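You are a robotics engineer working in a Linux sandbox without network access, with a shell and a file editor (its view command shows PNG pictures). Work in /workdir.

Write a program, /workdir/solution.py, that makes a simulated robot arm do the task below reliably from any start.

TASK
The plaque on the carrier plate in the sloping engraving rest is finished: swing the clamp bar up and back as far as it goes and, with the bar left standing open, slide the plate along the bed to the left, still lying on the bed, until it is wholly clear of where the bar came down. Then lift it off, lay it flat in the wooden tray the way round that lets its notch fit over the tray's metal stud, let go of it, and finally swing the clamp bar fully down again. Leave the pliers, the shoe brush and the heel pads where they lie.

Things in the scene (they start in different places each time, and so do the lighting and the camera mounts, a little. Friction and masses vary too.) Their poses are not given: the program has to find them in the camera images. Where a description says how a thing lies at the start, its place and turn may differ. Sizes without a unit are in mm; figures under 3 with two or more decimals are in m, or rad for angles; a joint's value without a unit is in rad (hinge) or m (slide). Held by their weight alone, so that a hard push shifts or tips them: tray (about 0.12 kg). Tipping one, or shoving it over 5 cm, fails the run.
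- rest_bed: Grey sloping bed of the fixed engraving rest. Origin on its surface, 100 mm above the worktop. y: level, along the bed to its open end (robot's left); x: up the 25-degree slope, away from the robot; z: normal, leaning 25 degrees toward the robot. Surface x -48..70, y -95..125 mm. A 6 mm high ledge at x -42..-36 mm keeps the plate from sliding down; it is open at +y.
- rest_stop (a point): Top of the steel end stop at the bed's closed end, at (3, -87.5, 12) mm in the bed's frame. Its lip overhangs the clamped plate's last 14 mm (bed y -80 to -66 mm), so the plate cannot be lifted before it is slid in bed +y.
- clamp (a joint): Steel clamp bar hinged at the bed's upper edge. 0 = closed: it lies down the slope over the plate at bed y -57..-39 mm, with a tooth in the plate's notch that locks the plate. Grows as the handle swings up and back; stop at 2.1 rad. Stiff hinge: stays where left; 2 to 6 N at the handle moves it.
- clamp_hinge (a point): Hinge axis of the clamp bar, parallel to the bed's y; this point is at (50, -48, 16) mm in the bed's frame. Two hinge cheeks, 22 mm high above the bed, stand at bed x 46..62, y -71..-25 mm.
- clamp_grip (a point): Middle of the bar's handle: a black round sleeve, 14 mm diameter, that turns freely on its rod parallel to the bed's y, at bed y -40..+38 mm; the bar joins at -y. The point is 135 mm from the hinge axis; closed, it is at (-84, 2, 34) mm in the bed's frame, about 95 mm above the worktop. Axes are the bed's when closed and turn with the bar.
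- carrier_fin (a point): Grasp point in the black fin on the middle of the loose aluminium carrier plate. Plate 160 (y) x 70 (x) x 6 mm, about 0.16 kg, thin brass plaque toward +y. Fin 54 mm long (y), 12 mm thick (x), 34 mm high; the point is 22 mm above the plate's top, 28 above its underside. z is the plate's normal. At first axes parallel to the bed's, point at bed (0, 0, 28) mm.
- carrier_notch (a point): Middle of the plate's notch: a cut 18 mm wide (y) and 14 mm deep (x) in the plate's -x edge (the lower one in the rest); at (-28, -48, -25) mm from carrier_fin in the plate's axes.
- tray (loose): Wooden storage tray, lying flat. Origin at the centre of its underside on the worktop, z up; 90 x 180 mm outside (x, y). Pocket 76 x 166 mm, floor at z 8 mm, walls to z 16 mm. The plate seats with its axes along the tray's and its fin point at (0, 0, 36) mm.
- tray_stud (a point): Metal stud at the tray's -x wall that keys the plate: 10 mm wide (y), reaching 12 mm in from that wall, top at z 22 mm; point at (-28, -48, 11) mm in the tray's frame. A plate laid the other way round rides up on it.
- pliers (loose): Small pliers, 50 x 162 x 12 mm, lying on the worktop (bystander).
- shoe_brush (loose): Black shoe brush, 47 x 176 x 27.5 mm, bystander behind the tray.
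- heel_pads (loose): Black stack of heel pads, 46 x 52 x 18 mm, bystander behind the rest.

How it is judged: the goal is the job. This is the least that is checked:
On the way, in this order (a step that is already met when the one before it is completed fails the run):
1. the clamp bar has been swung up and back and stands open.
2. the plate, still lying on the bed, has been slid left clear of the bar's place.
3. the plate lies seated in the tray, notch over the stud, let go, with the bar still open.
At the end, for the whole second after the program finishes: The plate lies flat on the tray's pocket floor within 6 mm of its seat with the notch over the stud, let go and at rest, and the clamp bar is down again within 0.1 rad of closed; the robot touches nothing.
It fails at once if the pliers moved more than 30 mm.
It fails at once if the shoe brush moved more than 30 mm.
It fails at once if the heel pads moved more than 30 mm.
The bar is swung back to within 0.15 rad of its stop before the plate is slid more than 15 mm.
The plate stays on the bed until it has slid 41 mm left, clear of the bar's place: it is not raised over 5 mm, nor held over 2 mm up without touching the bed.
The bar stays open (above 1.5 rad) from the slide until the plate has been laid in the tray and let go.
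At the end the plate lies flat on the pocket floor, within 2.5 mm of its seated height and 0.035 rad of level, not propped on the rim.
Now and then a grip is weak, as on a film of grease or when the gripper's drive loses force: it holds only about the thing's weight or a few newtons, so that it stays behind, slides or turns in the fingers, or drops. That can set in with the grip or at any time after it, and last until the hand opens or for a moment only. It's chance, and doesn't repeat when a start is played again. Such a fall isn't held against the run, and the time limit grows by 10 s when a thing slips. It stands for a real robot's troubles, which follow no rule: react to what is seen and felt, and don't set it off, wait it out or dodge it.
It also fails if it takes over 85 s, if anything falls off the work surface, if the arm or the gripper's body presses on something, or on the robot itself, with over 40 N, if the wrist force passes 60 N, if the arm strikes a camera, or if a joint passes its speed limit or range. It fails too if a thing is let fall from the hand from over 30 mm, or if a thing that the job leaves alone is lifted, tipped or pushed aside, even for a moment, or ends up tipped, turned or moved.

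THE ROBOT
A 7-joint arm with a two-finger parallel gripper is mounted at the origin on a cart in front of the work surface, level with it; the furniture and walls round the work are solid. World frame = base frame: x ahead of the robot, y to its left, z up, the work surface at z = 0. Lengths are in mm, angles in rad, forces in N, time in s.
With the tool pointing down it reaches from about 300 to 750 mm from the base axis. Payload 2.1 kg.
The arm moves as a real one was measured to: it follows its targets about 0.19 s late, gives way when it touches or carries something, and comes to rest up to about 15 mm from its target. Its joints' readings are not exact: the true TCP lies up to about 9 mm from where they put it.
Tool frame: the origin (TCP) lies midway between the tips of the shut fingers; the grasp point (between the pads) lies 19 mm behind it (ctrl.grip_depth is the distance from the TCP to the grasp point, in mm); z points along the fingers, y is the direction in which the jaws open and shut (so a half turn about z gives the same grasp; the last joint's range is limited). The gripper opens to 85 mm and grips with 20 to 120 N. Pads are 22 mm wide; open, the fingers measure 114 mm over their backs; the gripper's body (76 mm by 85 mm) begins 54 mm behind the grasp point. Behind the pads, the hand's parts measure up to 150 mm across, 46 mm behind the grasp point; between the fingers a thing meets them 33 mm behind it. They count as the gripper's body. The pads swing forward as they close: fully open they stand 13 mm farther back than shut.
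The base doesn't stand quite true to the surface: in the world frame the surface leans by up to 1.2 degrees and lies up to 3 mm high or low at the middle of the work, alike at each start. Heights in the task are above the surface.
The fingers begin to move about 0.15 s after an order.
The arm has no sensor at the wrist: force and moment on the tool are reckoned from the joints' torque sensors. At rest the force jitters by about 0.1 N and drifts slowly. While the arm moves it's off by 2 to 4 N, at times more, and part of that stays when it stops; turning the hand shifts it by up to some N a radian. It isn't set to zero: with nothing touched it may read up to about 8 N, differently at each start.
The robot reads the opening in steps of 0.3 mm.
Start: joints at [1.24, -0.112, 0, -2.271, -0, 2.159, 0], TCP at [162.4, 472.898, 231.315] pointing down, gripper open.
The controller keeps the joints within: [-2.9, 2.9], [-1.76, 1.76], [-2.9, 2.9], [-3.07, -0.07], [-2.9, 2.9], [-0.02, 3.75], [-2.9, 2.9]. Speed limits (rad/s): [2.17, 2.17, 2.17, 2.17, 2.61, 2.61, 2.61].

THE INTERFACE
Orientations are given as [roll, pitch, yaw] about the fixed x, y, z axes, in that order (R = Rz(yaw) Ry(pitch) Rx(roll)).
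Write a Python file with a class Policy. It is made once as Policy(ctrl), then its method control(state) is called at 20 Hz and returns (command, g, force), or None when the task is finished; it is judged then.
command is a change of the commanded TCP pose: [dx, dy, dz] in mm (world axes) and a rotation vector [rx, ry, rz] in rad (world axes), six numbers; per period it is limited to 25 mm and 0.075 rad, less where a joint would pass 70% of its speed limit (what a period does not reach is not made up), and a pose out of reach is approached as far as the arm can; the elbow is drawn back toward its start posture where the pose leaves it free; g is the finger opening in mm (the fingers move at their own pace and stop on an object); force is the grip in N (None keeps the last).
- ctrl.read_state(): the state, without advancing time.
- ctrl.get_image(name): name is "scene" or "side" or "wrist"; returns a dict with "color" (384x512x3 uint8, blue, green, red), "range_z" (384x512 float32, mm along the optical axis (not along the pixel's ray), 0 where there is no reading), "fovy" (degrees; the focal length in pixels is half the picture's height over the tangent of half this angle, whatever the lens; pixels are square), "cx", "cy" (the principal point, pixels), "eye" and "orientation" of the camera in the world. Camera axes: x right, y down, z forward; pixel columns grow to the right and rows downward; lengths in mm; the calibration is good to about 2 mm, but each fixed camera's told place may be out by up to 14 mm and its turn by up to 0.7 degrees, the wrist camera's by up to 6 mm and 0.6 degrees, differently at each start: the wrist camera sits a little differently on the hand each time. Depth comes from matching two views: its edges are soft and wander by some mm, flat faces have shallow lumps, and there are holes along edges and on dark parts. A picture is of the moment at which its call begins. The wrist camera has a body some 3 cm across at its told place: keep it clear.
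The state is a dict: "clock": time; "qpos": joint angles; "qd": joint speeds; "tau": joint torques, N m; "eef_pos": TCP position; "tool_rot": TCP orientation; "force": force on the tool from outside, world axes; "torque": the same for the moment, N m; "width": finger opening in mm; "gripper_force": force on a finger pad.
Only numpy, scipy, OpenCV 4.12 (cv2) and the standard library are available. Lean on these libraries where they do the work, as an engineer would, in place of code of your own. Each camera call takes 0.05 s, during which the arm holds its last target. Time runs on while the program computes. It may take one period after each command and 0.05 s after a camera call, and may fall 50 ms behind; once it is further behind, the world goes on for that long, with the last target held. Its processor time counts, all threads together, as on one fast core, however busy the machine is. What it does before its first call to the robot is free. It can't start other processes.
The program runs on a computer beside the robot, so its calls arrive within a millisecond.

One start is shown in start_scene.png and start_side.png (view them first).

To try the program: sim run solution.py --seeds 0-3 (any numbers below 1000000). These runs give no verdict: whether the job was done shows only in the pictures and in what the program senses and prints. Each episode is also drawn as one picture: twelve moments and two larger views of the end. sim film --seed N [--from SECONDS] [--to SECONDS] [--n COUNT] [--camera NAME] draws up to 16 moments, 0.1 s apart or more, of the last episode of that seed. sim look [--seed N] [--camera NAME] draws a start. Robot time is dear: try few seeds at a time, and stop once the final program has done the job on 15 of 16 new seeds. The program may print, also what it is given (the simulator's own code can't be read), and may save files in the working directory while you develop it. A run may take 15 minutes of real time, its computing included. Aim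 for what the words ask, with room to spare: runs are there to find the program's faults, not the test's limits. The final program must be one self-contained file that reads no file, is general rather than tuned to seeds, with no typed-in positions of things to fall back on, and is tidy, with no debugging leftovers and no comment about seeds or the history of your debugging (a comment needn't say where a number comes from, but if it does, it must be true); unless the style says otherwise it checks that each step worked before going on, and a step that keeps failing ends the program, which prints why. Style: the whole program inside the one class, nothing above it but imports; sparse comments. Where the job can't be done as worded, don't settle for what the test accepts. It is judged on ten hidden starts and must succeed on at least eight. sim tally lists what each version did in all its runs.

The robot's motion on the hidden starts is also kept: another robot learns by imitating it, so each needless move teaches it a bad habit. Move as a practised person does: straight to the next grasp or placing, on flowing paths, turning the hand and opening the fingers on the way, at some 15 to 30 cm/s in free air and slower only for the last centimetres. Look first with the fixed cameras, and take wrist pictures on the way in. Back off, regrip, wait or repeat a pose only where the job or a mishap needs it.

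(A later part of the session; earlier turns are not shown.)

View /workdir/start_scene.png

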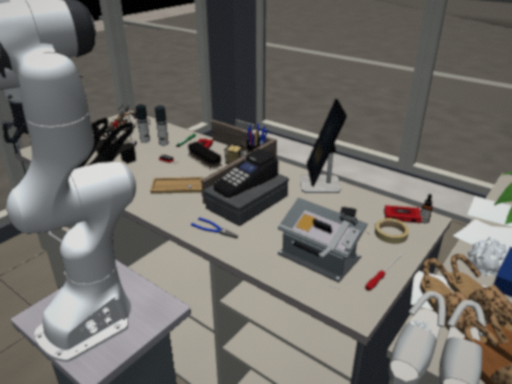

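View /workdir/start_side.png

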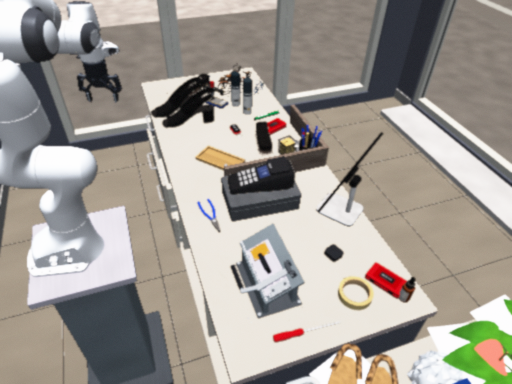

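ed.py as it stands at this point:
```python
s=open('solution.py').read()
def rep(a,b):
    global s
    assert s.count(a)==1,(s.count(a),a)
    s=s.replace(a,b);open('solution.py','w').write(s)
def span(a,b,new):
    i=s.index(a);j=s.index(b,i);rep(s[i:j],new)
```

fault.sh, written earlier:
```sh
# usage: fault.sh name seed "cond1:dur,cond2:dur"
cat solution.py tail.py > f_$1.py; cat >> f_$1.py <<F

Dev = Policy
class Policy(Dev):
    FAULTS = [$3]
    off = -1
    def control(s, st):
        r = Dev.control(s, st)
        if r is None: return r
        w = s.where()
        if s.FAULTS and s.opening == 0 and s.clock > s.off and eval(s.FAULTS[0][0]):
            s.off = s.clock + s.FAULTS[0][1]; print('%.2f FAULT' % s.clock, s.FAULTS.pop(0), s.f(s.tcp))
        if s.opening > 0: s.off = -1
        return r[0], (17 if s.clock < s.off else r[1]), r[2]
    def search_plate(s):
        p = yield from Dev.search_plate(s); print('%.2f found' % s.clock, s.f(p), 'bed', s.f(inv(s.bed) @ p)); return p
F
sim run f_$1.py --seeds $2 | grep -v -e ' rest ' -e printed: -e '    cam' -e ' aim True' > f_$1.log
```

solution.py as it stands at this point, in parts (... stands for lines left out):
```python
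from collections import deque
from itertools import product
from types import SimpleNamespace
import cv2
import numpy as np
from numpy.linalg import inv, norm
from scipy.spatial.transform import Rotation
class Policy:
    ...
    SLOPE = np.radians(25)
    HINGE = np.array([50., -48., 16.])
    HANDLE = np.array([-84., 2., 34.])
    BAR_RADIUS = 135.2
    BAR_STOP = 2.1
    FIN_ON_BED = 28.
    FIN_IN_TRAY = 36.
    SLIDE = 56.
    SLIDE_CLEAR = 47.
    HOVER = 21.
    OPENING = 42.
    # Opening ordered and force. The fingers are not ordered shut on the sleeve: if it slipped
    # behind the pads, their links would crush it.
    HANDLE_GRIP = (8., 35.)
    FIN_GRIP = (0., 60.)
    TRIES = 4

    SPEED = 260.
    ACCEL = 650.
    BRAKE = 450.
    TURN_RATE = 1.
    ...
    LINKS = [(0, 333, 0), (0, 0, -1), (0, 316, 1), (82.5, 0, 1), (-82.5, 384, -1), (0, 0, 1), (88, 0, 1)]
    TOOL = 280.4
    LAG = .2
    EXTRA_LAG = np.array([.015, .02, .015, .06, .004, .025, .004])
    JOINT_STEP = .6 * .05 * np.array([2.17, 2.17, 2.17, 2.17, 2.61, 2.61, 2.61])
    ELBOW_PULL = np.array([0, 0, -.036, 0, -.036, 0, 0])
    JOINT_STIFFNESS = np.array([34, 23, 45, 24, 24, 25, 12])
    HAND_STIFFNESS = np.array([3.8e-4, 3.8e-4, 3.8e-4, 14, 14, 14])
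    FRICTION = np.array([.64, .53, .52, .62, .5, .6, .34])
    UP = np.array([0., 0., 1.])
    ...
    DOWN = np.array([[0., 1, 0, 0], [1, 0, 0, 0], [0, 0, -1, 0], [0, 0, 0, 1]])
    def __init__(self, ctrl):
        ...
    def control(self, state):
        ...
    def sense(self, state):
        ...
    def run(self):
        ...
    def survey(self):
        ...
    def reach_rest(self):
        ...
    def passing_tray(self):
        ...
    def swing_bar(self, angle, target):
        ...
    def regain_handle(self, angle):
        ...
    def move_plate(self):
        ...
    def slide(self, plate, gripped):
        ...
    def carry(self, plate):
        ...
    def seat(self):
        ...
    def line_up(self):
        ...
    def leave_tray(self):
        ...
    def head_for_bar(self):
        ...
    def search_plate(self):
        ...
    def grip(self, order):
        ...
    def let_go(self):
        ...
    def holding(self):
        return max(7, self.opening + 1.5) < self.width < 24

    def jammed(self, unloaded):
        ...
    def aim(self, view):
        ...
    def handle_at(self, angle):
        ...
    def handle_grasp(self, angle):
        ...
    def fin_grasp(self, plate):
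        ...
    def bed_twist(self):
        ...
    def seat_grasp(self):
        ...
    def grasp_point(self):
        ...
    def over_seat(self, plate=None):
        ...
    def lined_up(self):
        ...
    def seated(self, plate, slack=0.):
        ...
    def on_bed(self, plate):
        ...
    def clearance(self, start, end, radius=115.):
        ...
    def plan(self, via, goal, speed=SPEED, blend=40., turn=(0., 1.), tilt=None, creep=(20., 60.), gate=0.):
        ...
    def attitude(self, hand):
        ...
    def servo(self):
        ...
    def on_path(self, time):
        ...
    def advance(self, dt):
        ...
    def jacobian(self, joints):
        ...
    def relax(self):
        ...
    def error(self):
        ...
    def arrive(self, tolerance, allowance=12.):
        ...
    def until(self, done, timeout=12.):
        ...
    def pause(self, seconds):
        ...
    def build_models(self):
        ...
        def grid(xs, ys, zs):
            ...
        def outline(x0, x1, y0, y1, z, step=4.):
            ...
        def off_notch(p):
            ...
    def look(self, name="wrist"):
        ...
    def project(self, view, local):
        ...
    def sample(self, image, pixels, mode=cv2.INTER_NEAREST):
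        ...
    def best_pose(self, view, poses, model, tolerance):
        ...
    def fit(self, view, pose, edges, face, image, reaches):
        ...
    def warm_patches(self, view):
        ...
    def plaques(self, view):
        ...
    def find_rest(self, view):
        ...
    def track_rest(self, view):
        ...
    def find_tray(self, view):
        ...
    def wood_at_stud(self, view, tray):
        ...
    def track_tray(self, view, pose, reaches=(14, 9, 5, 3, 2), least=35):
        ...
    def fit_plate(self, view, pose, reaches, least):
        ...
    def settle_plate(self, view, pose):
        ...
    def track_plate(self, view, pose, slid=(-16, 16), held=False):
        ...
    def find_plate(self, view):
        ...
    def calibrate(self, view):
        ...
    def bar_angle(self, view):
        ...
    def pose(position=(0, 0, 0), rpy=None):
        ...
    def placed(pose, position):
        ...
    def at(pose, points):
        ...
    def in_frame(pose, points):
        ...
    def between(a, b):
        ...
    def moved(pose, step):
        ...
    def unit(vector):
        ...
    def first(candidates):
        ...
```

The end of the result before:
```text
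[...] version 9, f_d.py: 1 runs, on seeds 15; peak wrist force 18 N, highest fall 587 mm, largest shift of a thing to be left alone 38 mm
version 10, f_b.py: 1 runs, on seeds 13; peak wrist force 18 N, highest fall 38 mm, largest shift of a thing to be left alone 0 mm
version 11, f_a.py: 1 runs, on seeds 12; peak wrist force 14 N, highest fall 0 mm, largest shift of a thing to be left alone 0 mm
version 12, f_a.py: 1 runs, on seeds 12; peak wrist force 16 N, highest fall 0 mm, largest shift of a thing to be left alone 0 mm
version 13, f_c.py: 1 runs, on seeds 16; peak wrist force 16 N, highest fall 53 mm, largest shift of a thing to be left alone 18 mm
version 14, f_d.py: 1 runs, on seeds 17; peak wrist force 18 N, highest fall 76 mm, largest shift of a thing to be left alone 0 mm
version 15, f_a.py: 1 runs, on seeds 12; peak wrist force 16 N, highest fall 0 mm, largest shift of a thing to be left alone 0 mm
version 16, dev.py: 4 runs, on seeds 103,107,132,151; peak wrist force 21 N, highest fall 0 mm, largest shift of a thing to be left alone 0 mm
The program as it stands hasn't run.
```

```bash
cd /workdir && cat f_a.log | tail -20; tail -12 f_a.py; sed -n 655,697p solution.py
```

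```text
seed 12: stopped at 23.68 s: the arm or the gripper's body pressed on something with over 40 N (gripper body on sleeve_c0) (23.68 s)
  peaks (forces smoothed over 0.04 s; joint_speed as a share of its limit): {'wrist_N': 15.89, 'joint_speed': 0.49}
    TAG 2fe3
    7.40 bar 2.112
    11.30 slid True bed [484.3, -274.3, 112.5, -1.6, -26.3, -6.0] [1.9, 55.5, 28.0, 0.8, -0.3, 0.2]
    13.90 aim False hand [2.1, -0.2, -14.5, -0.0, 4.0, 0.2] tray [484.9, 385.0, 10.3, -0.4, -1.2, 4.2] off [  -9.9 -118.3  182.4] [-0.8 -1.2 -0. ]
    16.35 seated True [-0.0, -0.8, 36.6, 0.2, 0.1, -0.2]
    17.15 seated True [2.0, 0.1, 36.9, 0.8, -0.0, -0.4]
    22.65 FAULT ("w=='swing_bar/until' and s.left<110 and s.clock>15", 0.8) [406.4, -255.8, 187.8, 167.7, 1.0, 83.4]
seed 12 drawn, picture: /workdir/pics/film_34_12.png
1 run
    FAULTS = [("w=='swing_bar/until' and s.left<110 and s.clock>15",.8)]
    off = -1
    def control(s, st):
        r = Dev.control(s, st)
        if r is None: return r
        w = s.where()
        if s.FAULTS and s.opening < 10 and s.clock > s.off and eval(s.FAULTS[0][0]):
            s.off = s.clock + s.FAULTS[0][1]; print('%.2f FAULT' % s.clock, s.FAULTS.pop(0), s.f(s.tcp))
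        if s.opening > 10: s.off = -1
        return r[0], (17 if s.clock < s.off else r[1]), r[2]
    def search_plate(s):
        p = yield from Dev.search_plate(s); print('%.2f found' % s.clock, s.f(p), 'bed', s.f(inv(s.bed) @ p)); return p
            across = along[:, ::-1] * [1, -1] / (norm(along, axis=1, keepdims=True) + 1e-9)
            across *= np.sign(((self.project(view, local + outward @ turn.T) - pixels) * across).sum(1))[:, None]
            scale = local[:, 2].clip(min=50.) / view.focal
            half = int(np.ceil(reach / np.median(scale))) + 2
            steps = np.arange(-half, half + 1)
            scan = (pixels[:, None] + steps[:, None] * across[:, None]).astype(np.float32)
            profile = self.sample(image, scan, cv2.INTER_LINEAR)
            slope = profile[:, :-2] - profile[:, 2:]
            if slope.ndim == 3:
                slope = norm(slope, axis=2) - 3 * (slope[..., 1] - 12).clip(min=0)
            peak = 1 + np.argmax((slope * np.exp(-.7 * (steps[1:-1] / half) ** 2))[:, 1:-1], axis=1)
            before, top, after = (slope[np.arange(len(peak)), peak + k] for k in (-1, 0, 1))
            fine = (.5 * (after - before) / np.maximum(2 * top - before - after, 1e-3)).clip(-1, 1)
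            edge_error = (steps[peak + 1] + fine) * scale
            inside = ((scan > 0) & (scan < [511, 383])).all((1, 2))
            found = inside & (top > 6) & (self.sample(view.nearest, pixels) > local[:, 2] - 20 - reach - 4 * scale)
            pull = np.column_stack([across, -(across * local[:, :2]).sum(1) / local[:, 2]]) @ turn

            local = self.at(to_camera, face)
            depth = self.sample(view.depth, self.project(view, local))
            face_error = (depth / local[:, 2] - 1) * (local @ turn[:, 2])
            seen = (depth > 0) & (face_error < 6 + reach)

            rows = np.vstack([np.hstack([pull, np.cross(points, pull)])[found], face_rows[seen]])
            errors = np.r_[edge_error[found], face_error[seen]]
            change = np.zeros(6)
            slack = 1 + 1.3 * np.median(scale)
            for width in np.maximum([reach, reach / 2, reach / 3], 1.5 * slack):
                weighted = rows.T / (1 + ((errors - rows @ change) / width) ** 2) ** 2
                change = np.linalg.solve(weighted @ rows + prior, weighted @ errors)
            pose = pose @ self.moved(np.eye(4), change)
        flat = (abs(face_error[seen]) < 1.2 * slack).sum() / max(seen.sum(), 25)
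        return pose, edges[found & (abs(edge_error) < slack)], flat

    def warm_patches(self, view):
        """Point clouds and areas of the wood- or brass-coloured patches within reach."""
        mask = cv2.inRange(cv2.cvtColor(view.colour, cv2.COLOR_BGR2HSV), (8, 68, 50), (32, 255, 255))
        count, labels, stats, _ = cv2.connectedComponentsWithStats(mask, connectivity=4)
        for label in 1 + np.flatnonzero(stats[1:, cv2.CC_STAT_AREA] > 40):
            x, y, w, h, _ = stats[label]
            box = np.s_[y:y + h, x:x + w]
            inside = (labels[box] == label) & (view.depth[box] > 0)
            points = view.points[box][inside].astype(float)
```

```bash
cd /workdir && python3 - <<'E'
from ed import *
rep("HANDLE_GRIP = (8., 35.)","HANDLE_GRIP = (11., 35.)")
rep("max(7, self.opening + 1.5)","max(7, self.opening + .6)")
E
sed -i 's/s.opening < 10/s.opening < 13/; s/s.opening > 10/s.opening > 13/' fault.sh tail.py
sed -i "s|        if s.opening > 13: s.off = -1|        if s.opening > 13: s.off = -1\n        if 'swing' in w and round(s.clock*20) % (1 if s.clock > 22.5 else 8) == 0: print('%.2f' % s.clock, w, 'w %.1f p %.1f' % (st['width'], st['gripper_force']), np.round(st['force']), round(s.left))|" fault.sh
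sh fault.sh a 12 "(\"w=='swing_bar/until' and s.left<110 and s.clock>15\",.8)"; cat f_a.log
```

```text
seed 12: ran (29.15 s)
  peaks (forces smoothed over 0.04 s; joint_speed as a share of its limit): {'wrist_N': 16.41, 'joint_speed': 0.48}
    TAG 696d
    4.40 swing_bar/grip/until w 41.9 p 0.0 [ 2.  3. -1.] 0
    4.80 swing_bar/until w 12.8 p 38.1 [-0.  5.  0.] 315
    5.20 swing_bar/until w 12.8 p 37.4 [ 2.  2. -5.] 256
    5.60 swing_bar/until w 12.8 p 37.6 [-4.  3. -4.] 188
    6.00 swing_bar/until w 12.8 p 37.2 [ 1.  3. -7.] 120
    6.40 swing_bar/until w 12.8 p 37.3 [-0.  3. -5.] 55
    6.80 swing_bar/until w 12.8 p 37.9 [-0.  3.  2.] 31
    7.20 swing_bar/until w 12.8 p 38.3 [-6.  5.  3.] 15
    7.40 bar 2.112
    11.30 slid True bed [484.3, -274.3, 112.5, -1.6, -26.2, -6.0] [1.8, 55.7, 27.9, 0.7, -0.3, 0.2]
    13.90 aim False hand [2.1, -0.3, -14.6, -0.3, 4.0, 0.1] tray [484.9, 385.0, 10.3, -0.4, -1.2, 4.2] off [  -9.9 -117.6  182.4] [-0.7 -1.4 -0. ]
    16.60 seated True [0.1, -0.5, 36.8, 0.1, -0.1, -0.1]
    17.40 seated True [1.0, 0.0, 36.9, 0.7, -0.1, -0.2]
    21.20 swing_bar/grip/until w 41.9 p 0.0 [ 1.  1. -2.] 0
    21.60 swing_bar/until w 12.6 p 37.5 [-1.  2.  1.] 315
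    22.00 swing_bar/until w 12.6 p 37.7 [4. 1. 6.] 255
    22.40 swing_bar/until w 12.6 p 37.7 [2. 3. 5.] 187
    22.55 swing_bar/until w 12.6 p 37.6 [1. 1. 3.] 162
    22.60 swing_bar/until w 12.6 p 37.5 [0. 2. 3.] 153
    22.65 swing_bar/until w 12.6 p 37.5 [2. 1. 2.] 145
    22.70 swing_bar/until w 12.6 p 37.4 [0. 1. 3.] 136
    22.75 swing_bar/until w 12.6 p 37.3 [1. 2. 2.] 128
    22.80 swing_bar/until w 12.6 p 37.3 [1. 2. 2.] 119
    22.85 swing_bar/until w 12.6 p 37.2 [3. 2. 0.] 111
    22.90 FAULT ("w=='swing_bar/until' and s.left<110 and s.clock>15", 0.8) [406.5, -255.9, 188.2, 167.7, 0.9, 83.5]
    22.90 swing_bar/until w 12.6 p 37.2 [ 2.  0. -0.] 102
    22.95 swing_bar/until w 12.6 p 37.2 [ 2. -1.  0.] 94
    23.00 swing_bar/until w 12.6 p 37.2 [3. 1. 1.] 85
    23.05 swing_bar/until w 12.6 p 37.2 [2. 0. 2.] 77
    23.10 swing_bar/until w 16.8 p 1.0 [1. 0. 1.] 68
    23.15 swing_bar/until w 17.0 p 1.2 [3. 2. 2.] 60
    23.20 swing_bar/until w 17.0 p 1.4 [ 4.  3. -0.] 54
    23.25 swing_bar/until w 17.0 p 1.2 [3. 3. 1.] 48
    23.30 swing_bar/until w 17.0 p 1.1 [3. 1. 2.] 44
    23.35 swing_bar/until w 17.0 p 0.8 [1. 3. 2.] 41
    23.40 swing_bar/until w 17.0 p 1.0 [2. 2. 1.] 39
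    23.45 swing_bar/until w 17.0 p 1.0 [2. 2. 1.] 37
    23.50 swing_bar/until w 17.0 p 0.9 [3. 2. 1.] 35
    23.55 swing_bar/until w 17.0 p 0.0 [ 1.  3. -1.] 33
    23.60 swing_bar/until w 17.0 p 0.0 [ 0.  3. -1.] 31
    23.65 swing_bar/until w 17.0 p 0.0 [ 1.  4. -2.] 29
    23.70 swing_bar/until w 17.0 p 0.0 [ 1.  3. -1.] 27
    23.75 swing_bar/until w 17.0 p 0.0 [ 3.  3. -2.] 25
    23.80 swing_bar/until w 17.0 p 0.0 [ 3.  3. -2.] 23
    23.85 swing_bar/until w 17.0 p 0.0 [ 3.  3. -3.] 21
    23.90 swing_bar/until w 11.8 p 0.0 [5. 4. 0.] 19
    23.95 bar 0.265
    The bar is not at its stop: gripping the handle again.
    24.00 swing_bar/let_go/until w 11.0 p 0.0 [-1.  3.  0.] 19
    24.05 swing_bar/let_go/until w 11.0 p 0.0 [ 1.  3. -1.] 19
    24.10 swing_bar/let_go/until w 11.0 p 0.0 [ 2.  2. -2.] 19
    24.15 swing_bar/let_go/until w 11.0 p 0.0 [ 1.  3. -2.] 19
    24.20 swing_bar/regain_handle/arrive/until w 17.0 p 0.0 [ 1.  3. -2.] 44
    24.25 swing_bar/regain_handle/arrive/until w 24.4 p 0.0 [ 1.  3. -1.] 42
    24.30 swing_bar/regain_handle/arrive/until w 31.7 p 0.0 [ 1.  3. -1.] 38
    24.35 swing_bar/regain_handle/arrive/until w 39.3 p 0.0 [ 2.  3. -1.] 33
    24.40 swing_bar/regain_handle/arrive/until w 41.9 p 0.0 [ 2.  2. -2.] 27
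    24.45 swing_bar/regain_handle/arrive/until w 41.9 p 0.0 [ 2.  1. -2.] 23
    24.50 swing_bar/regain_handle/arrive/until w 41.9 p 0.0 [ 3.  2. -2.] 19
    24.55 swing_bar/regain_handle/arrive/until w 41.9 p 0.0 [ 2.  3. -1.] 16
    24.60 swing_bar/regain_handle/arrive/until w 41.9 p 0.0 [ 1.  2. -1.] 13
    24.65 swing_bar/regain_handle/arrive/until w 41.9 p 0.0 [ 2.  3. -0.] 10
    24.70 swing_bar/regain_handle/arrive/until w 41.9 p 0.0 [1. 2. 1.] 7
    24.75 swing_bar/regain_handle/arrive/until w 41.9 p 0.0 [2. 4. 0.] 4
    24.80 swing_bar/regain_handle/arrive/until w 41.9 p 0.0 [1. 2. 0.] 2
    24.85 swing_bar/regain_handle/arrive/until w 41.9 p 0.0 [ 1.  2. -1.] 1
    24.90 swing_bar/regain_handle/arrive/until w 41.9 p 0.0 [ 2.  2. -2.] 0
    24.95 swing_bar/regain_handle/arrive/until w 41.9 p 0.0 [ 2.  4. -2.] 0
    25.00 swing_bar/regain_handle/arrive/until w 41.9 p 0.0 [ 2.  3. -2.] 0
    25.05 swing_bar/regain_handle/arrive/until w 41.9 p 0.0 [ 2.  2. -1.] 0
    25.10 swing_bar/regain_handle/arrive/until w 41.9 p 0.0 [ 1.  3. -1.] 0
    25.15 swing_bar/regain_handle/arrive/until w 41.9 p 0.0 [ 1.  3. -2.] 0
    25.20 swing_bar/regain_handle/arrive/until w 41.9 p 0.0 [ 0.  2. -2.] 0
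    25.25 swing_bar/grip/until w 41.9 p 0.0 [-0.  2. -2.] 0
    25.30 swing_bar/grip/until w 41.9 p 0.0 [-0.  2. -2.] 0
    25.35 swing_bar/grip/until w 41.9 p 0.0 [-1.  2. -3.] 0
    25.40 swing_bar/grip/until w 41.9 p 0.0 [-1.  2. -3.] 0
    25.45 swing_bar/grip/until w 36.2 p 0.0 [-0.  2. -3.] 0
    25.50 swing_bar/grip/until w 28.8 p 0.0 [-0.  2. -3.] 0
    25.55 swing_bar/grip/until w 21.2 p 0.0 [-0.  2. -3.] 0
    25.60 swing_bar/grip/pause/until w 13.9 p 6.8 [11.  4. -2.] 0
    25.65 swing_bar/grip/pause/until w 12.6 p 37.6 [ 1.  5. -0.] 0
    25.70 swing_bar/grip/pause/until w 12.6 p 37.5 [-1.  0. -1.] 0
    25.75 swing_bar/until w 12.6 p 37.5 [ 2.  4. -0.] 68
    25.80 swing_bar/until w 12.6 p 37.5 [ 1.  4. -0.] 66
    25.85 swing_bar/until w 12.6 p 37.5 [ 0.  3. -1.] 62
    25.90 swing_bar/until w 12.6 p 37.5 [ 0.  3. -1.] 57
    25.95 swing_bar/until w 12.6 p 37.6 [-1.  4.  1.] 51
    26.00 swing_bar/until w 12.6 p 37.6 [-1.  4.  2.] 47
    26.05 swing_bar/until w 12.6 p 37.7 [-2.  3.  2.] 43
    26.10 swing_bar/until w 12.6 p 37.7 [-1.  3.  3.] 41
    26.15 swing_bar/until w 12.6 p 37.7 [1. 1. 4.] 39
    26.20 swing_bar/until w 12.6 p 37.7 [ 2. -0.  2.] 37
    26.25 swing_bar/until w 12.6 p 37.6 [ 2. -2.  2.] 35
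    26.30 swing_bar/until w 12.6 p 37.6 [ 2. -0.  2.] 33
    26.35 swing_bar/until w 12.6 p 37.7 [ 0. -0.  2.] 31
    26.40 swing_bar/until w 12.6 p 37.7 [ 1. -0.  2.] 29
    26.45 swing_bar/until w 12.6 p 37.7 [1. 0. 1.] 27
    26.50 swing_bar/until w 12.6 p 37.7 [1. 1. 2.] 25
    26.55 swing_bar/until w 12.6 p 37.7 [1. 0. 1.] 23
    26.60 swing_bar/until w 12.6 p 37.6 [0. 1. 3.] 21
    26.65 swing_bar/until w 12.6 p 38.3 [-3.  2.  8.] 19
    26.70 bar -0.011
    Done: the plate is in the tray and the bar is down.
    weak [] 0 q7 -2.68 bias [3. 6. 4.]
seed 12 drawn, picture: /workdir/pics/film_36_12.png
1 run
```

```bash
cd /workdir && python3 - <<'E'
from ed import *
rep("""    # Opening ordered and force. The fingers are not ordered shut on the sleeve: if it slipped
    # behind the pads, their links would crush it.
""","""    # Opening ordered and force. On the sleeve the order is just under its width, so that the
    # fingers' links cannot crush it if it slips behind the pads.
""")
E
python3 -m pyflakes solution.py 2>&1 | head; awk 'length>125' solution.py | wc -l; sim run solution.py --seeds 200-203
```

```text
0
seed 200: ran (28.6 s)
  peaks (forces smoothed over 0.04 s; joint_speed as a share of its limit): {'wrist_N': 14.99, 'joint_speed': 0.53}
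  printed:
    The grip on the fin did not hold during the slide: gripping again.
    Done: the plate is in the tray and the bar is down.
seed 201: ran (28.3 s)
  peaks (forces smoothed over 0.04 s; joint_speed as a share of its limit): {'wrist_N': 16.77, 'joint_speed': 0.68}
  printed:
    Done: the plate is in the tray and the bar is down.
seed 202: ran (29.8 s)
  peaks (forces smoothed over 0.04 s; joint_speed as a share of its limit): {'wrist_N': 17.39, 'joint_speed': 0.66}
  printed:
    Done: the plate is in the tray and the bar is down.
seed 203: ran (25.8 s)
  peaks (forces smoothed over 0.04 s; joint_speed as a share of its limit): {'wrist_N': 20.02, 'joint_speed': 0.46}
  printed:
    Done: the plate is in the tray and the bar is down.
seed 200 drawn, picture: /workdir/pics/film_40_200.png
seed 201 drawn, picture: /workdir/pics/film_40_201.png
seed 202 drawn, picture: /workdir/pics/film_40_202.png
seed 203 drawn, picture: /workdir/pics/film_40_203.png
4 run
```

View /workdir/pics/film_40_200.png

View /workdir/pics/film_40_202.png

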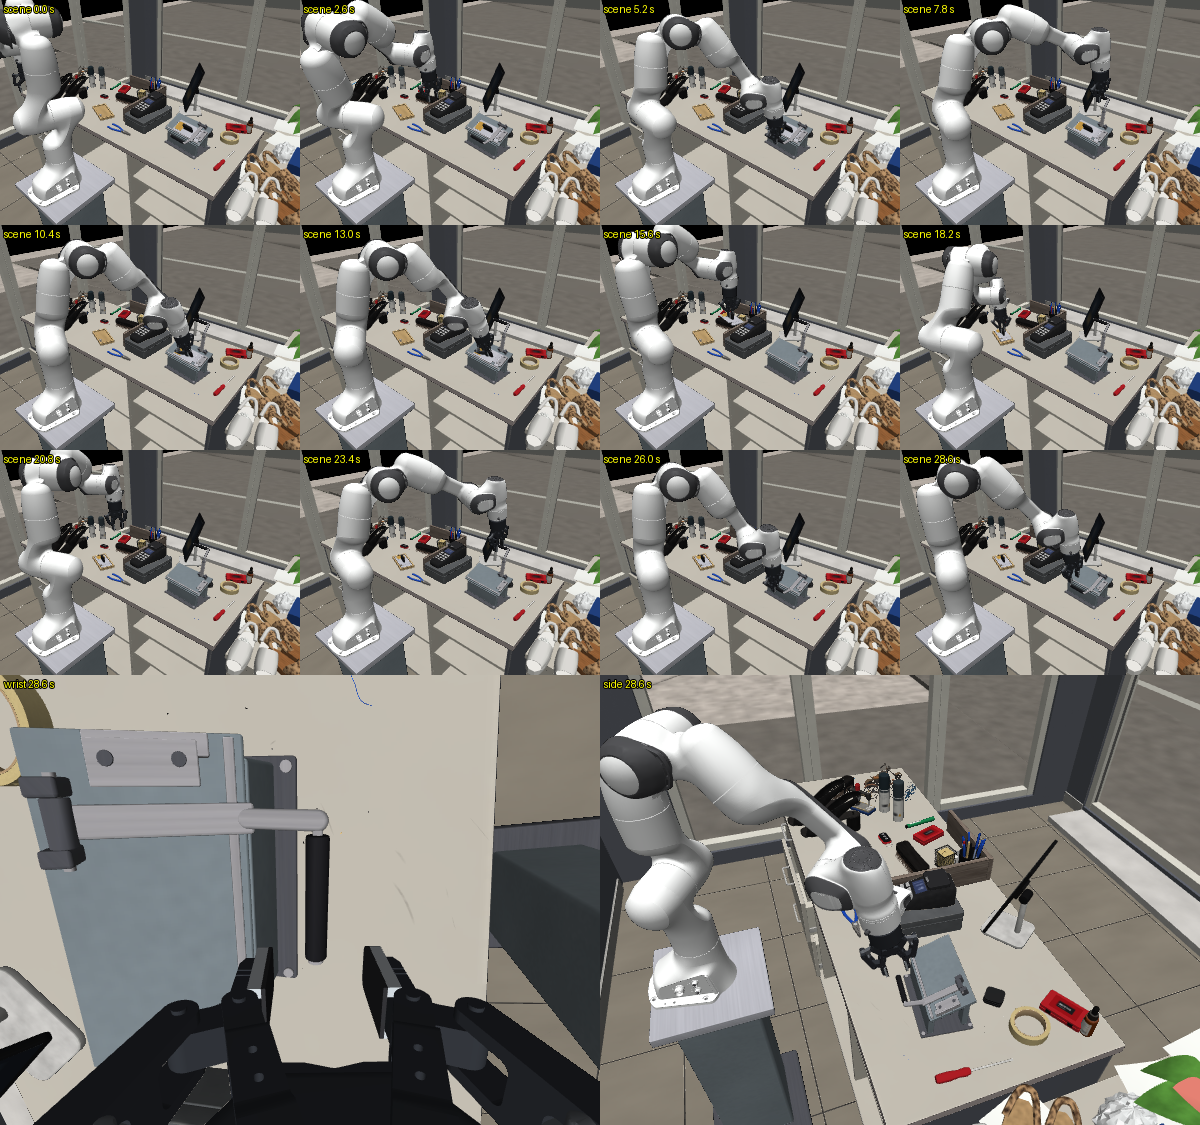

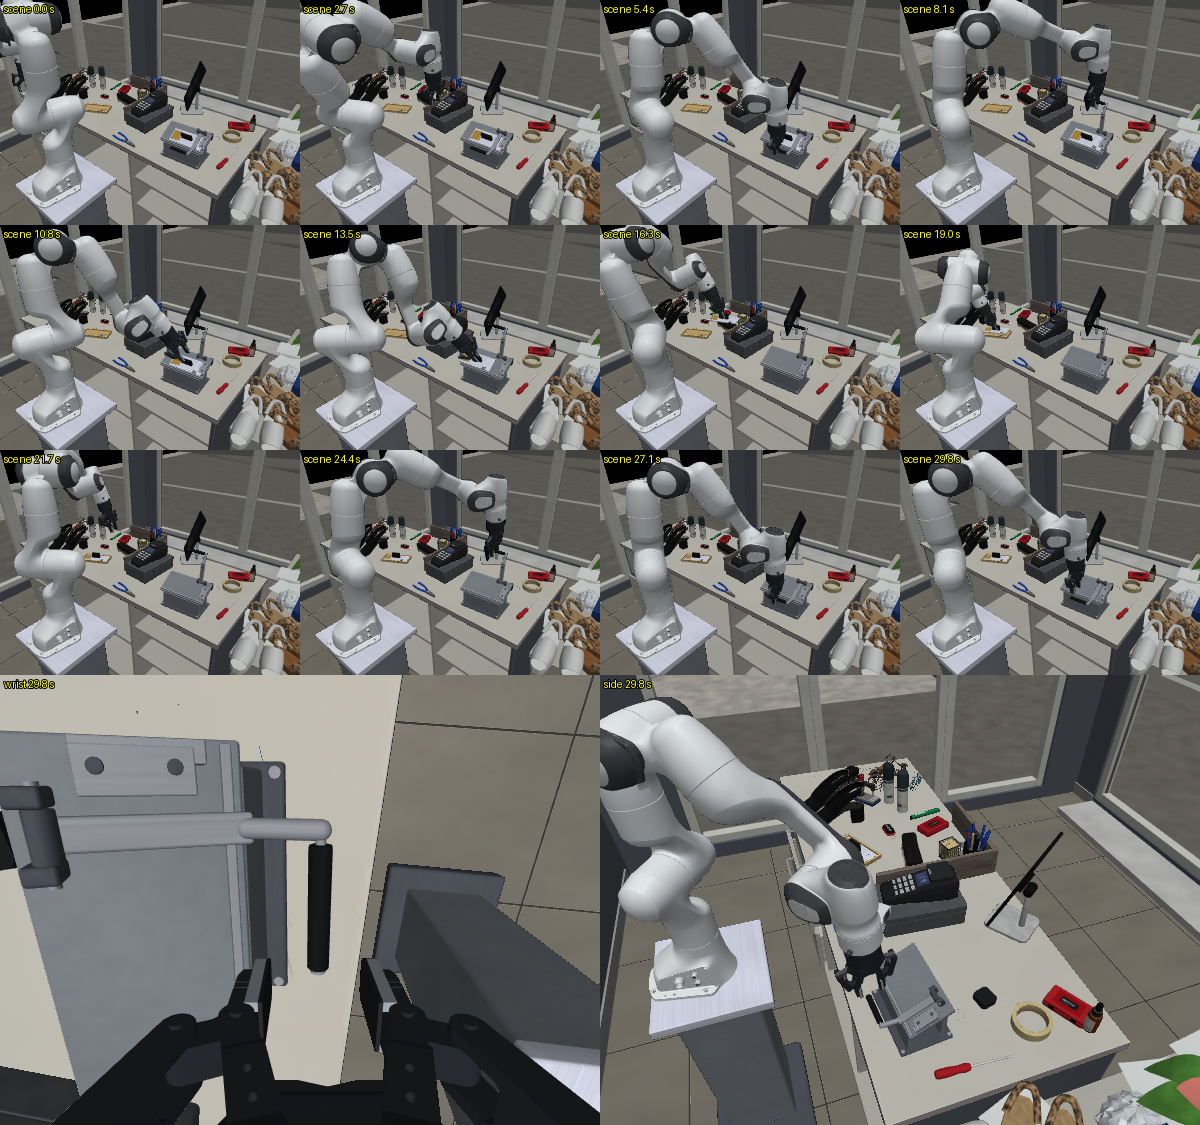

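```bash
cd /workdir && sim film --seed 200 --from 10 --to 14.5 --n 16 --camera wrist; sim film --seed 202 --from 10 --to 21.3 --n 16 --camera wrist
```

```bash
cd /workdir && sim run solution.py --seeds 204-209
```

```text
picture: /workdir/pics/part_2_200.png
picture: /workdir/pics/part_3_202.png
```

```text
seed 204: ran (26.35 s)
  peaks (forces smoothed over 0.04 s; joint_speed as a share of its limit): {'wrist_N': 20.45, 'joint_speed': 0.47}
  printed:
    Done: the plate is in the tray and the bar is down.
seed 205: ran (27.35 s)
  peaks (forces smoothed over 0.04 s; joint_speed as a share of its limit): {'wrist_N': 17.36, 'joint_speed': 0.51}
  printed:
    Done: the plate is in the tray and the bar is down.
seed 206: ran (27.35 s)
  peaks (forces smoothed over 0.04 s; joint_speed as a share of its limit): {'wrist_N': 14.49, 'joint_speed': 0.44}
  printed:
    Done: the plate is in the tray and the bar is down.
seed 207: ran (26.0 s)
  peaks (forces smoothed over 0.04 s; joint_speed as a share of its limit): {'wrist_N': 14.38, 'joint_speed': 0.45}
  printed:
    Done: the plate is in the tray and the bar is down.
seed 208: ran (25.8 s)
  peaks (forces smoothed over 0.04 s; joint_speed as a share of its limit): {'wrist_N': 18.8, 'joint_speed': 0.46}
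  printed:
    Done: the plate is in the tray and the bar is down.
seed 209: ran (26.4 s)
  peaks (forces smoothed over 0.04 s; joint_speed as a share of its limit): {'wrist_N': 16.08, 'joint_speed': 0.47}
  printed:
    Done: the plate is in the tray and the bar is down.
seed 204 drawn, picture: /workdir/pics/film_46_204.png
seed 205 drawn, picture: /workdir/pics/film_46_205.png
seed 206 drawn, picture: /workdir/pics/film_46_206.png
seed 207 drawn, picture: /workdir/pics/film_46_207.png
seed 208 drawn, picture: /workdir/pics/film_46_208.png
seed 209 drawn, picture: /workdir/pics/film_46_209.png
6 run
```

View /workdir/pics/part_2_200.png

View /workdir/pics/part_3_202.png

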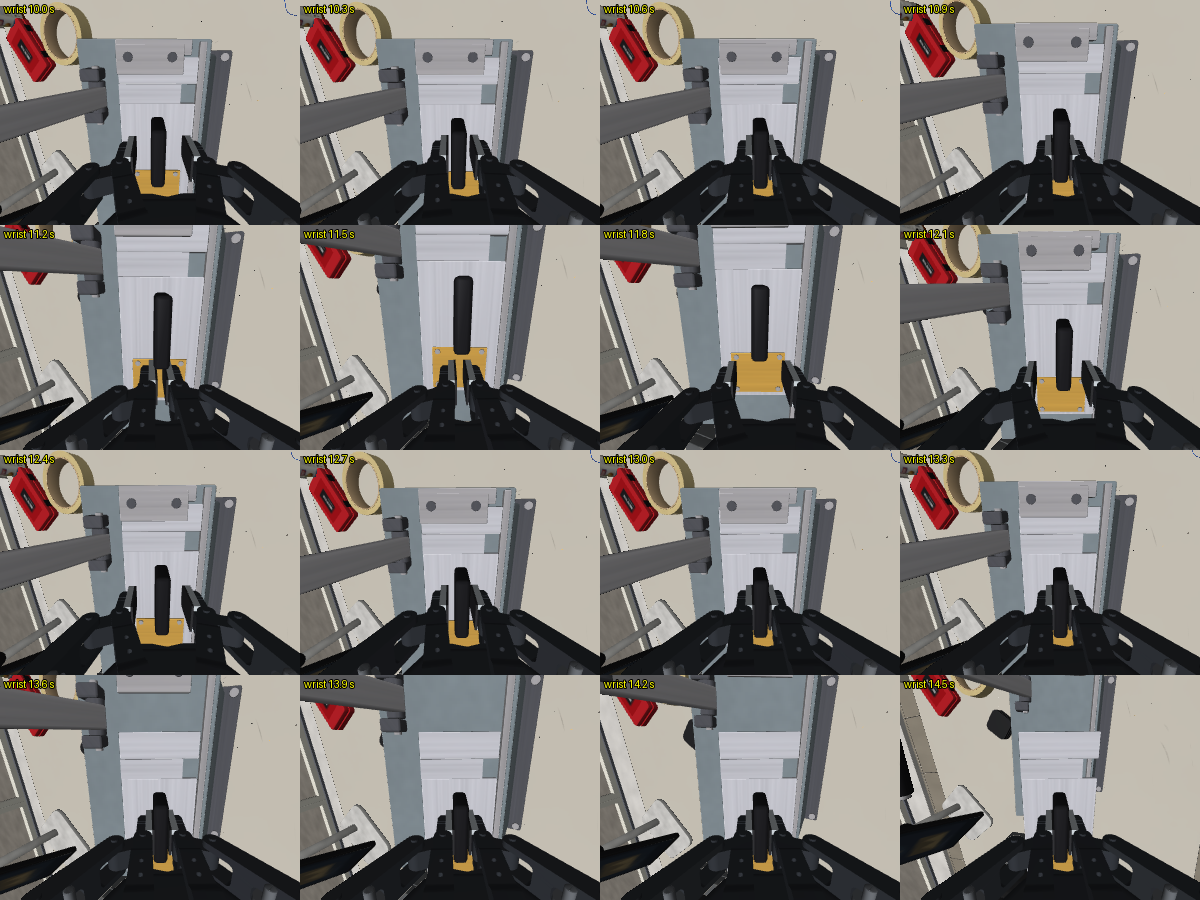

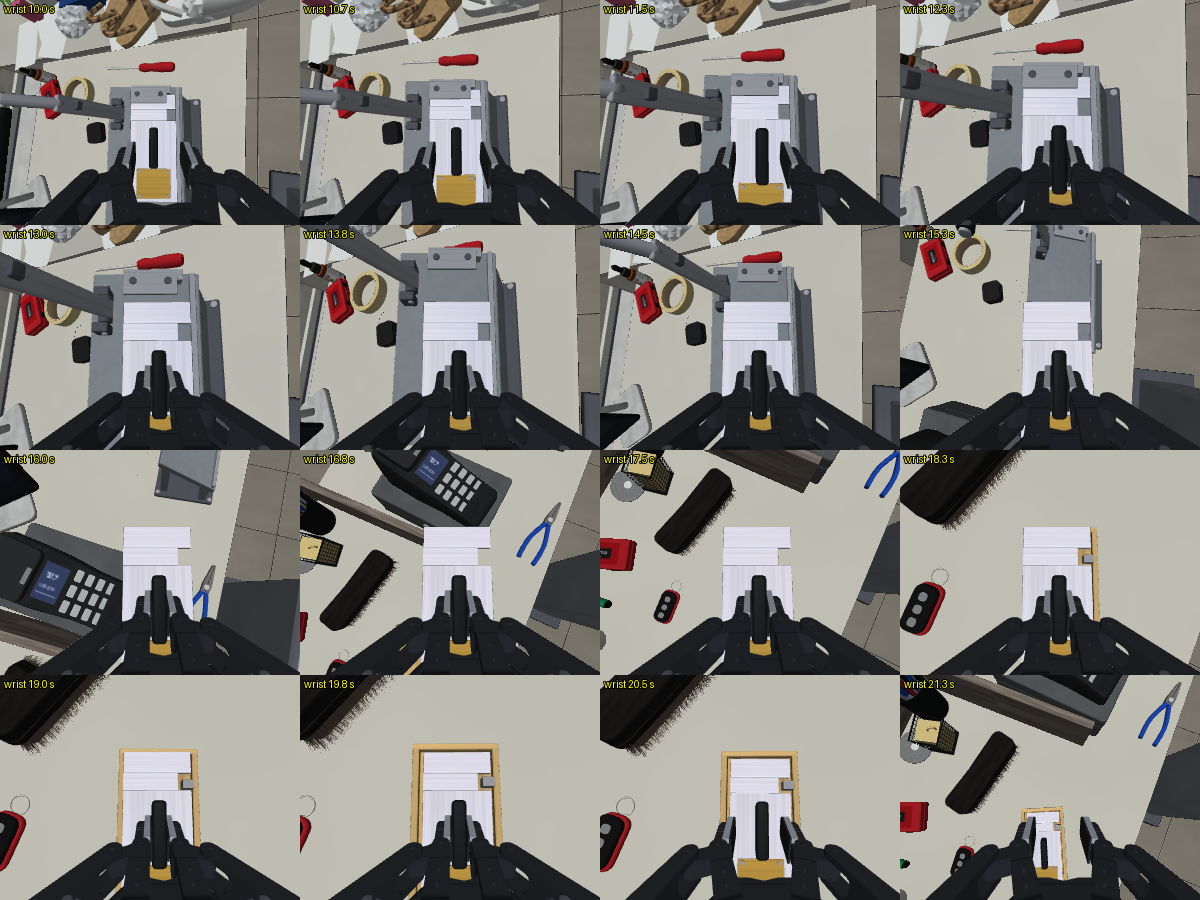

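```bash
cd /workdir && sim run solution.py --seeds 210-215; sim tally | tail -4
```

```text
seed 210: ran (27.75 s)
  peaks (forces smoothed over 0.04 s; joint_speed as a share of its limit): {'wrist_N': 16.46, 'joint_speed': 0.54}
  printed:
    Done: the plate is in the tray and the bar is down.
seed 211: ran (27.3 s)
  peaks (forces smoothed over 0.04 s; joint_speed as a share of its limit): {'wrist_N': 16.07, 'joint_speed': 0.52}
  printed:
    Done: the plate is in the tray and the bar is down.
seed 212: ran (28.2 s)
  peaks (forces smoothed over 0.04 s; joint_speed as a share of its limit): {'wrist_N': 17.36, 'joint_speed': 0.64}
  printed:
    The grip on the fin did not hold during the slide: gripping again.
    Done: the plate is in the tray and the bar is down.
seed 213: ran (26.7 s)
  peaks (forces smoothed over 0.04 s; joint_speed as a share of its limit): {'wrist_N': 17.67, 'joint_speed': 0.67}
  printed:
    Done: the plate is in the tray and the bar is down.
seed 214: ran (28.65 s)
  peaks (forces smoothed over 0.04 s; joint_speed as a share of its limit): {'wrist_N': 16.54, 'joint_speed': 0.64}
  printed:
    Done: the plate is in the tray and the bar is down.
seed 215: ran (26.1 s)
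  peaks (forces smoothed over 0.04 s; joint_speed as a share of its limit): {'wrist_N': 17.55, 'joint_speed': 0.67}
  printed:
    Done: the plate is in the tray and the bar is down.
seed 210 drawn, picture: /workdir/pics/film_52_210.png
seed 211 drawn, picture: /workdir/pics/film_52_211.png
seed 212 drawn, picture: /workdir/pics/film_52_212.png
seed 213 drawn, picture: /workdir/pics/film_52_213.png
seed 214 drawn, picture: /workdir/pics/film_52_214.png
seed 215 drawn, picture: /workdir/pics/film_52_215.png
6 run
version 15, f_a.py: 1 runs, on seeds 12; peak wrist force 16 N, highest fall 0 mm, largest shift of a thing to be left alone 0 mm
version 16, dev.py: 4 runs, on seeds 103,107,132,151; peak wrist force 21 N, highest fall 0 mm, largest shift of a thing to be left alone 0 mm
version 17, f_a.py: 1 runs, on seeds 12; peak wrist force 16 N, highest fall 0 mm, largest shift of a thing to be left alone 0 mm
version 18, solution.py as it stands: 16 runs, on seeds 200-215; peak wrist force 20 N, highest fall 0 mm, largest shift of a thing to be left alone 0 mm
```

```bash
cd /workdir && python3 - <<'E'
import subprocess, cv2, numpy as np, glob
T=dict(zip(range(200,216),[28.6,28.3,29.8,25.8,26.35,27.35,27.35,26,25.8,26.4,27.75,27.3,28.2,26.7,28.65,26.1]))
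A=[];B=[]
for s,t in T.items():
    o=subprocess.run(f"sim film --seed {s} --from {t-9.6:.1f} --to {t-8.1:.1f} --n 16 --camera wrist",shell=True,capture_output=True,text=True).stdout.split()[-1]
    im=cv2.imread(o); tiles=[im[r*225:(r+1)*225,c*300:(c+1)*300] for r in range(4) for c in range(4)]
    row=np.hstack([tiles[i][50:,85:235] for i in (2,6,10,14)]).copy()
    cv2.putText(row,str(s),(2,14),0,.5,(0,0,255),2); A.append(row)
    e=cv2.resize(cv2.imread(glob.glob(f'pics/film_*_{s}.png')[0])[675:,:600],(300,225)); cv2.putText(e,str(s),(240,18),0,.6,(0,0,255),2); B.append(e)
cv2.imwrite('pics/seats.png',np.vstack([np.hstack(A[i:i+2]) for i in range(0,16,2)]))
cv2.imwrite('pics/ends.png',np.vstack([np.hstack(B[i:i+4]) for i in range(0,16,4)]))
E
```

View /workdir/pics/seats.png

View /workdir/pics/ends.png

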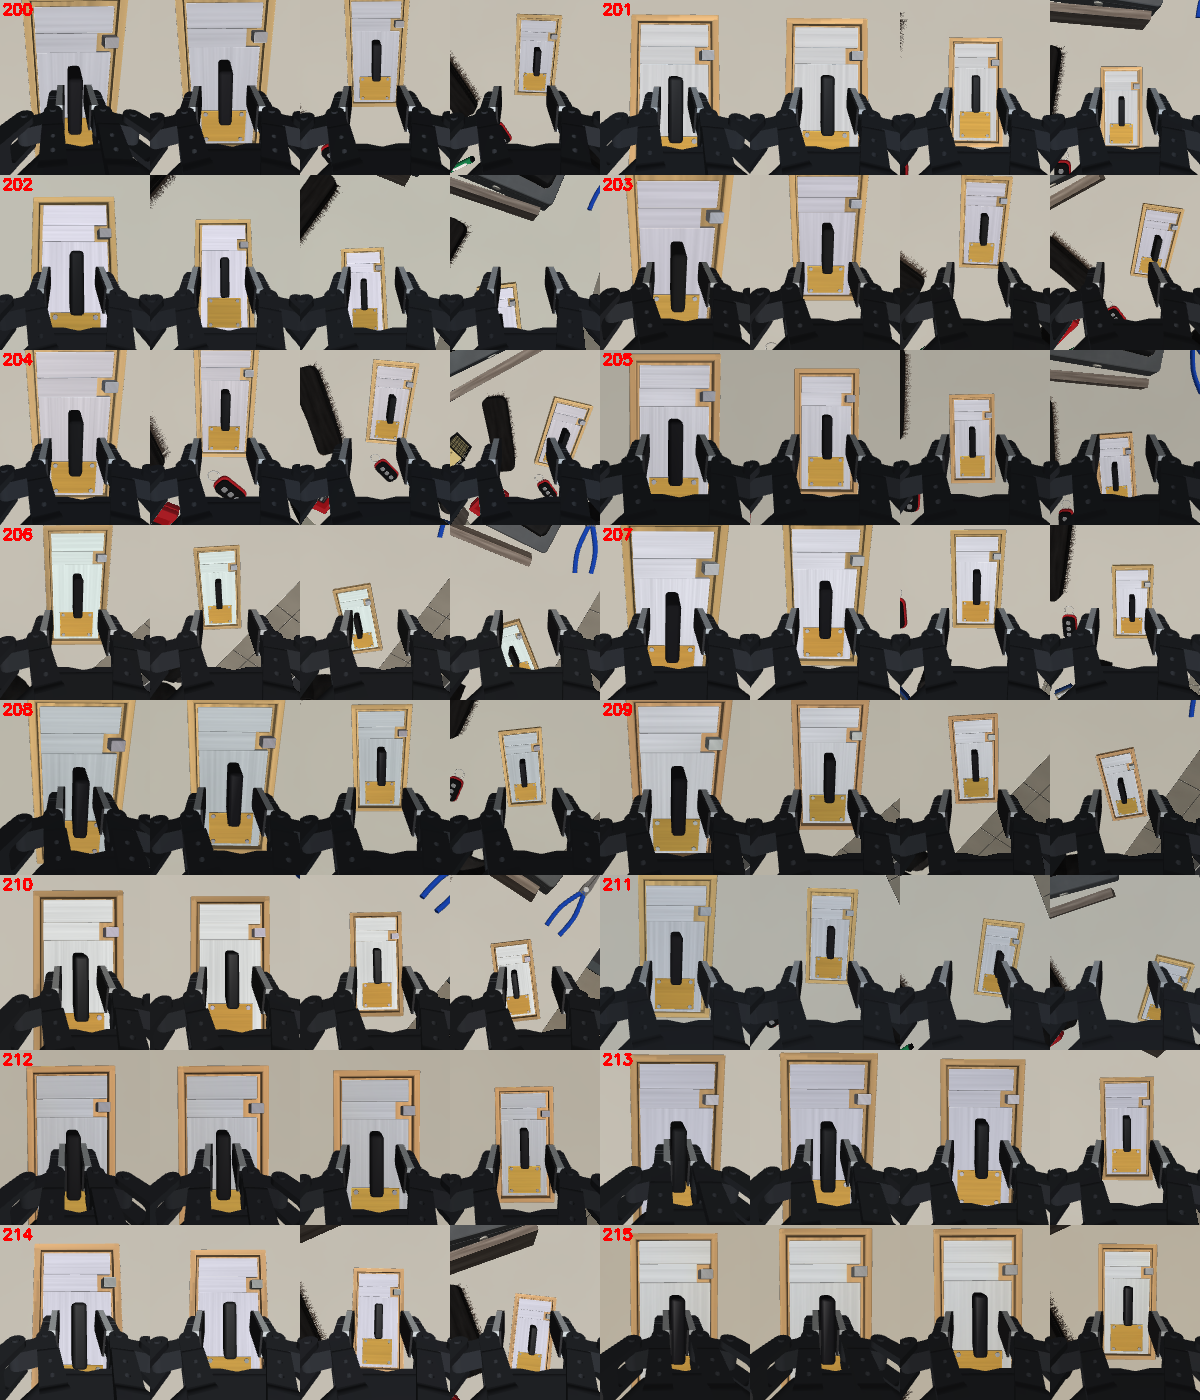

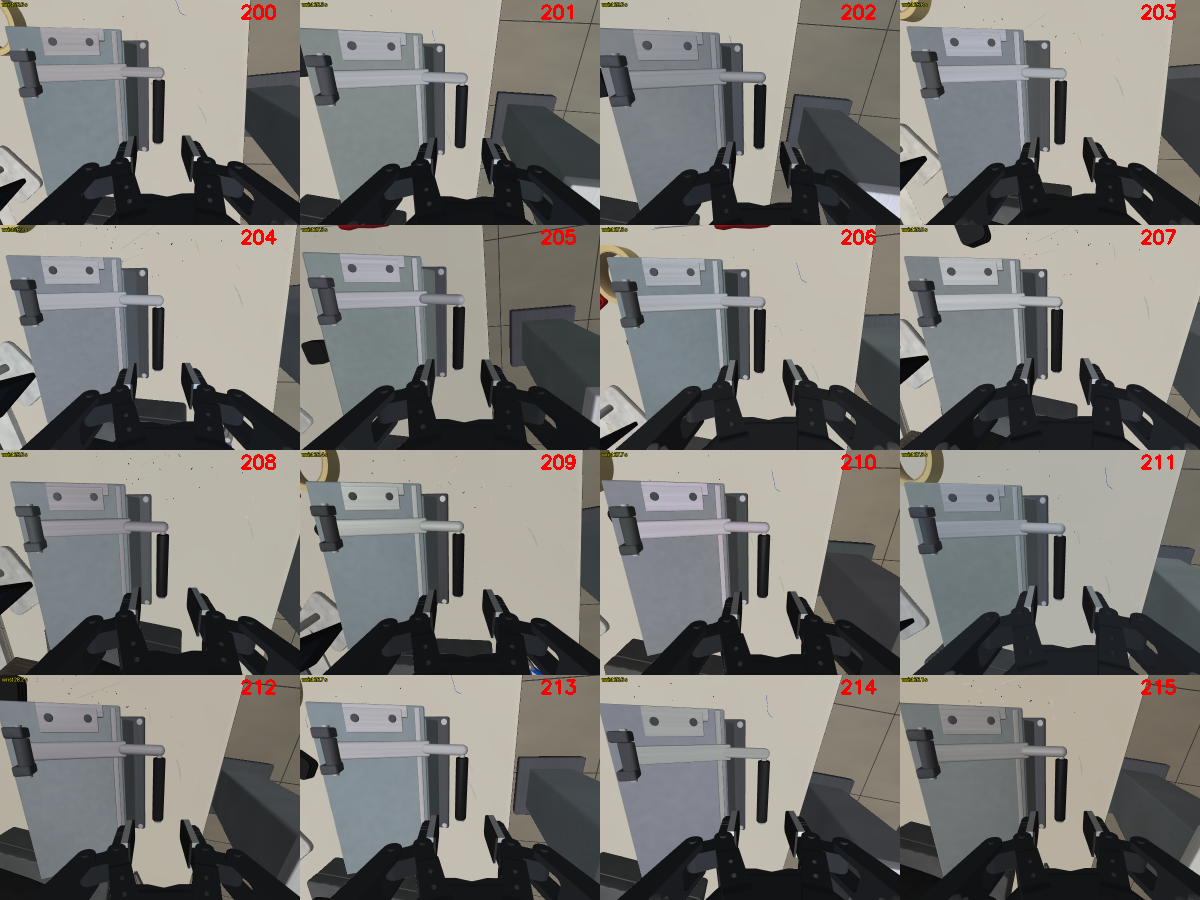

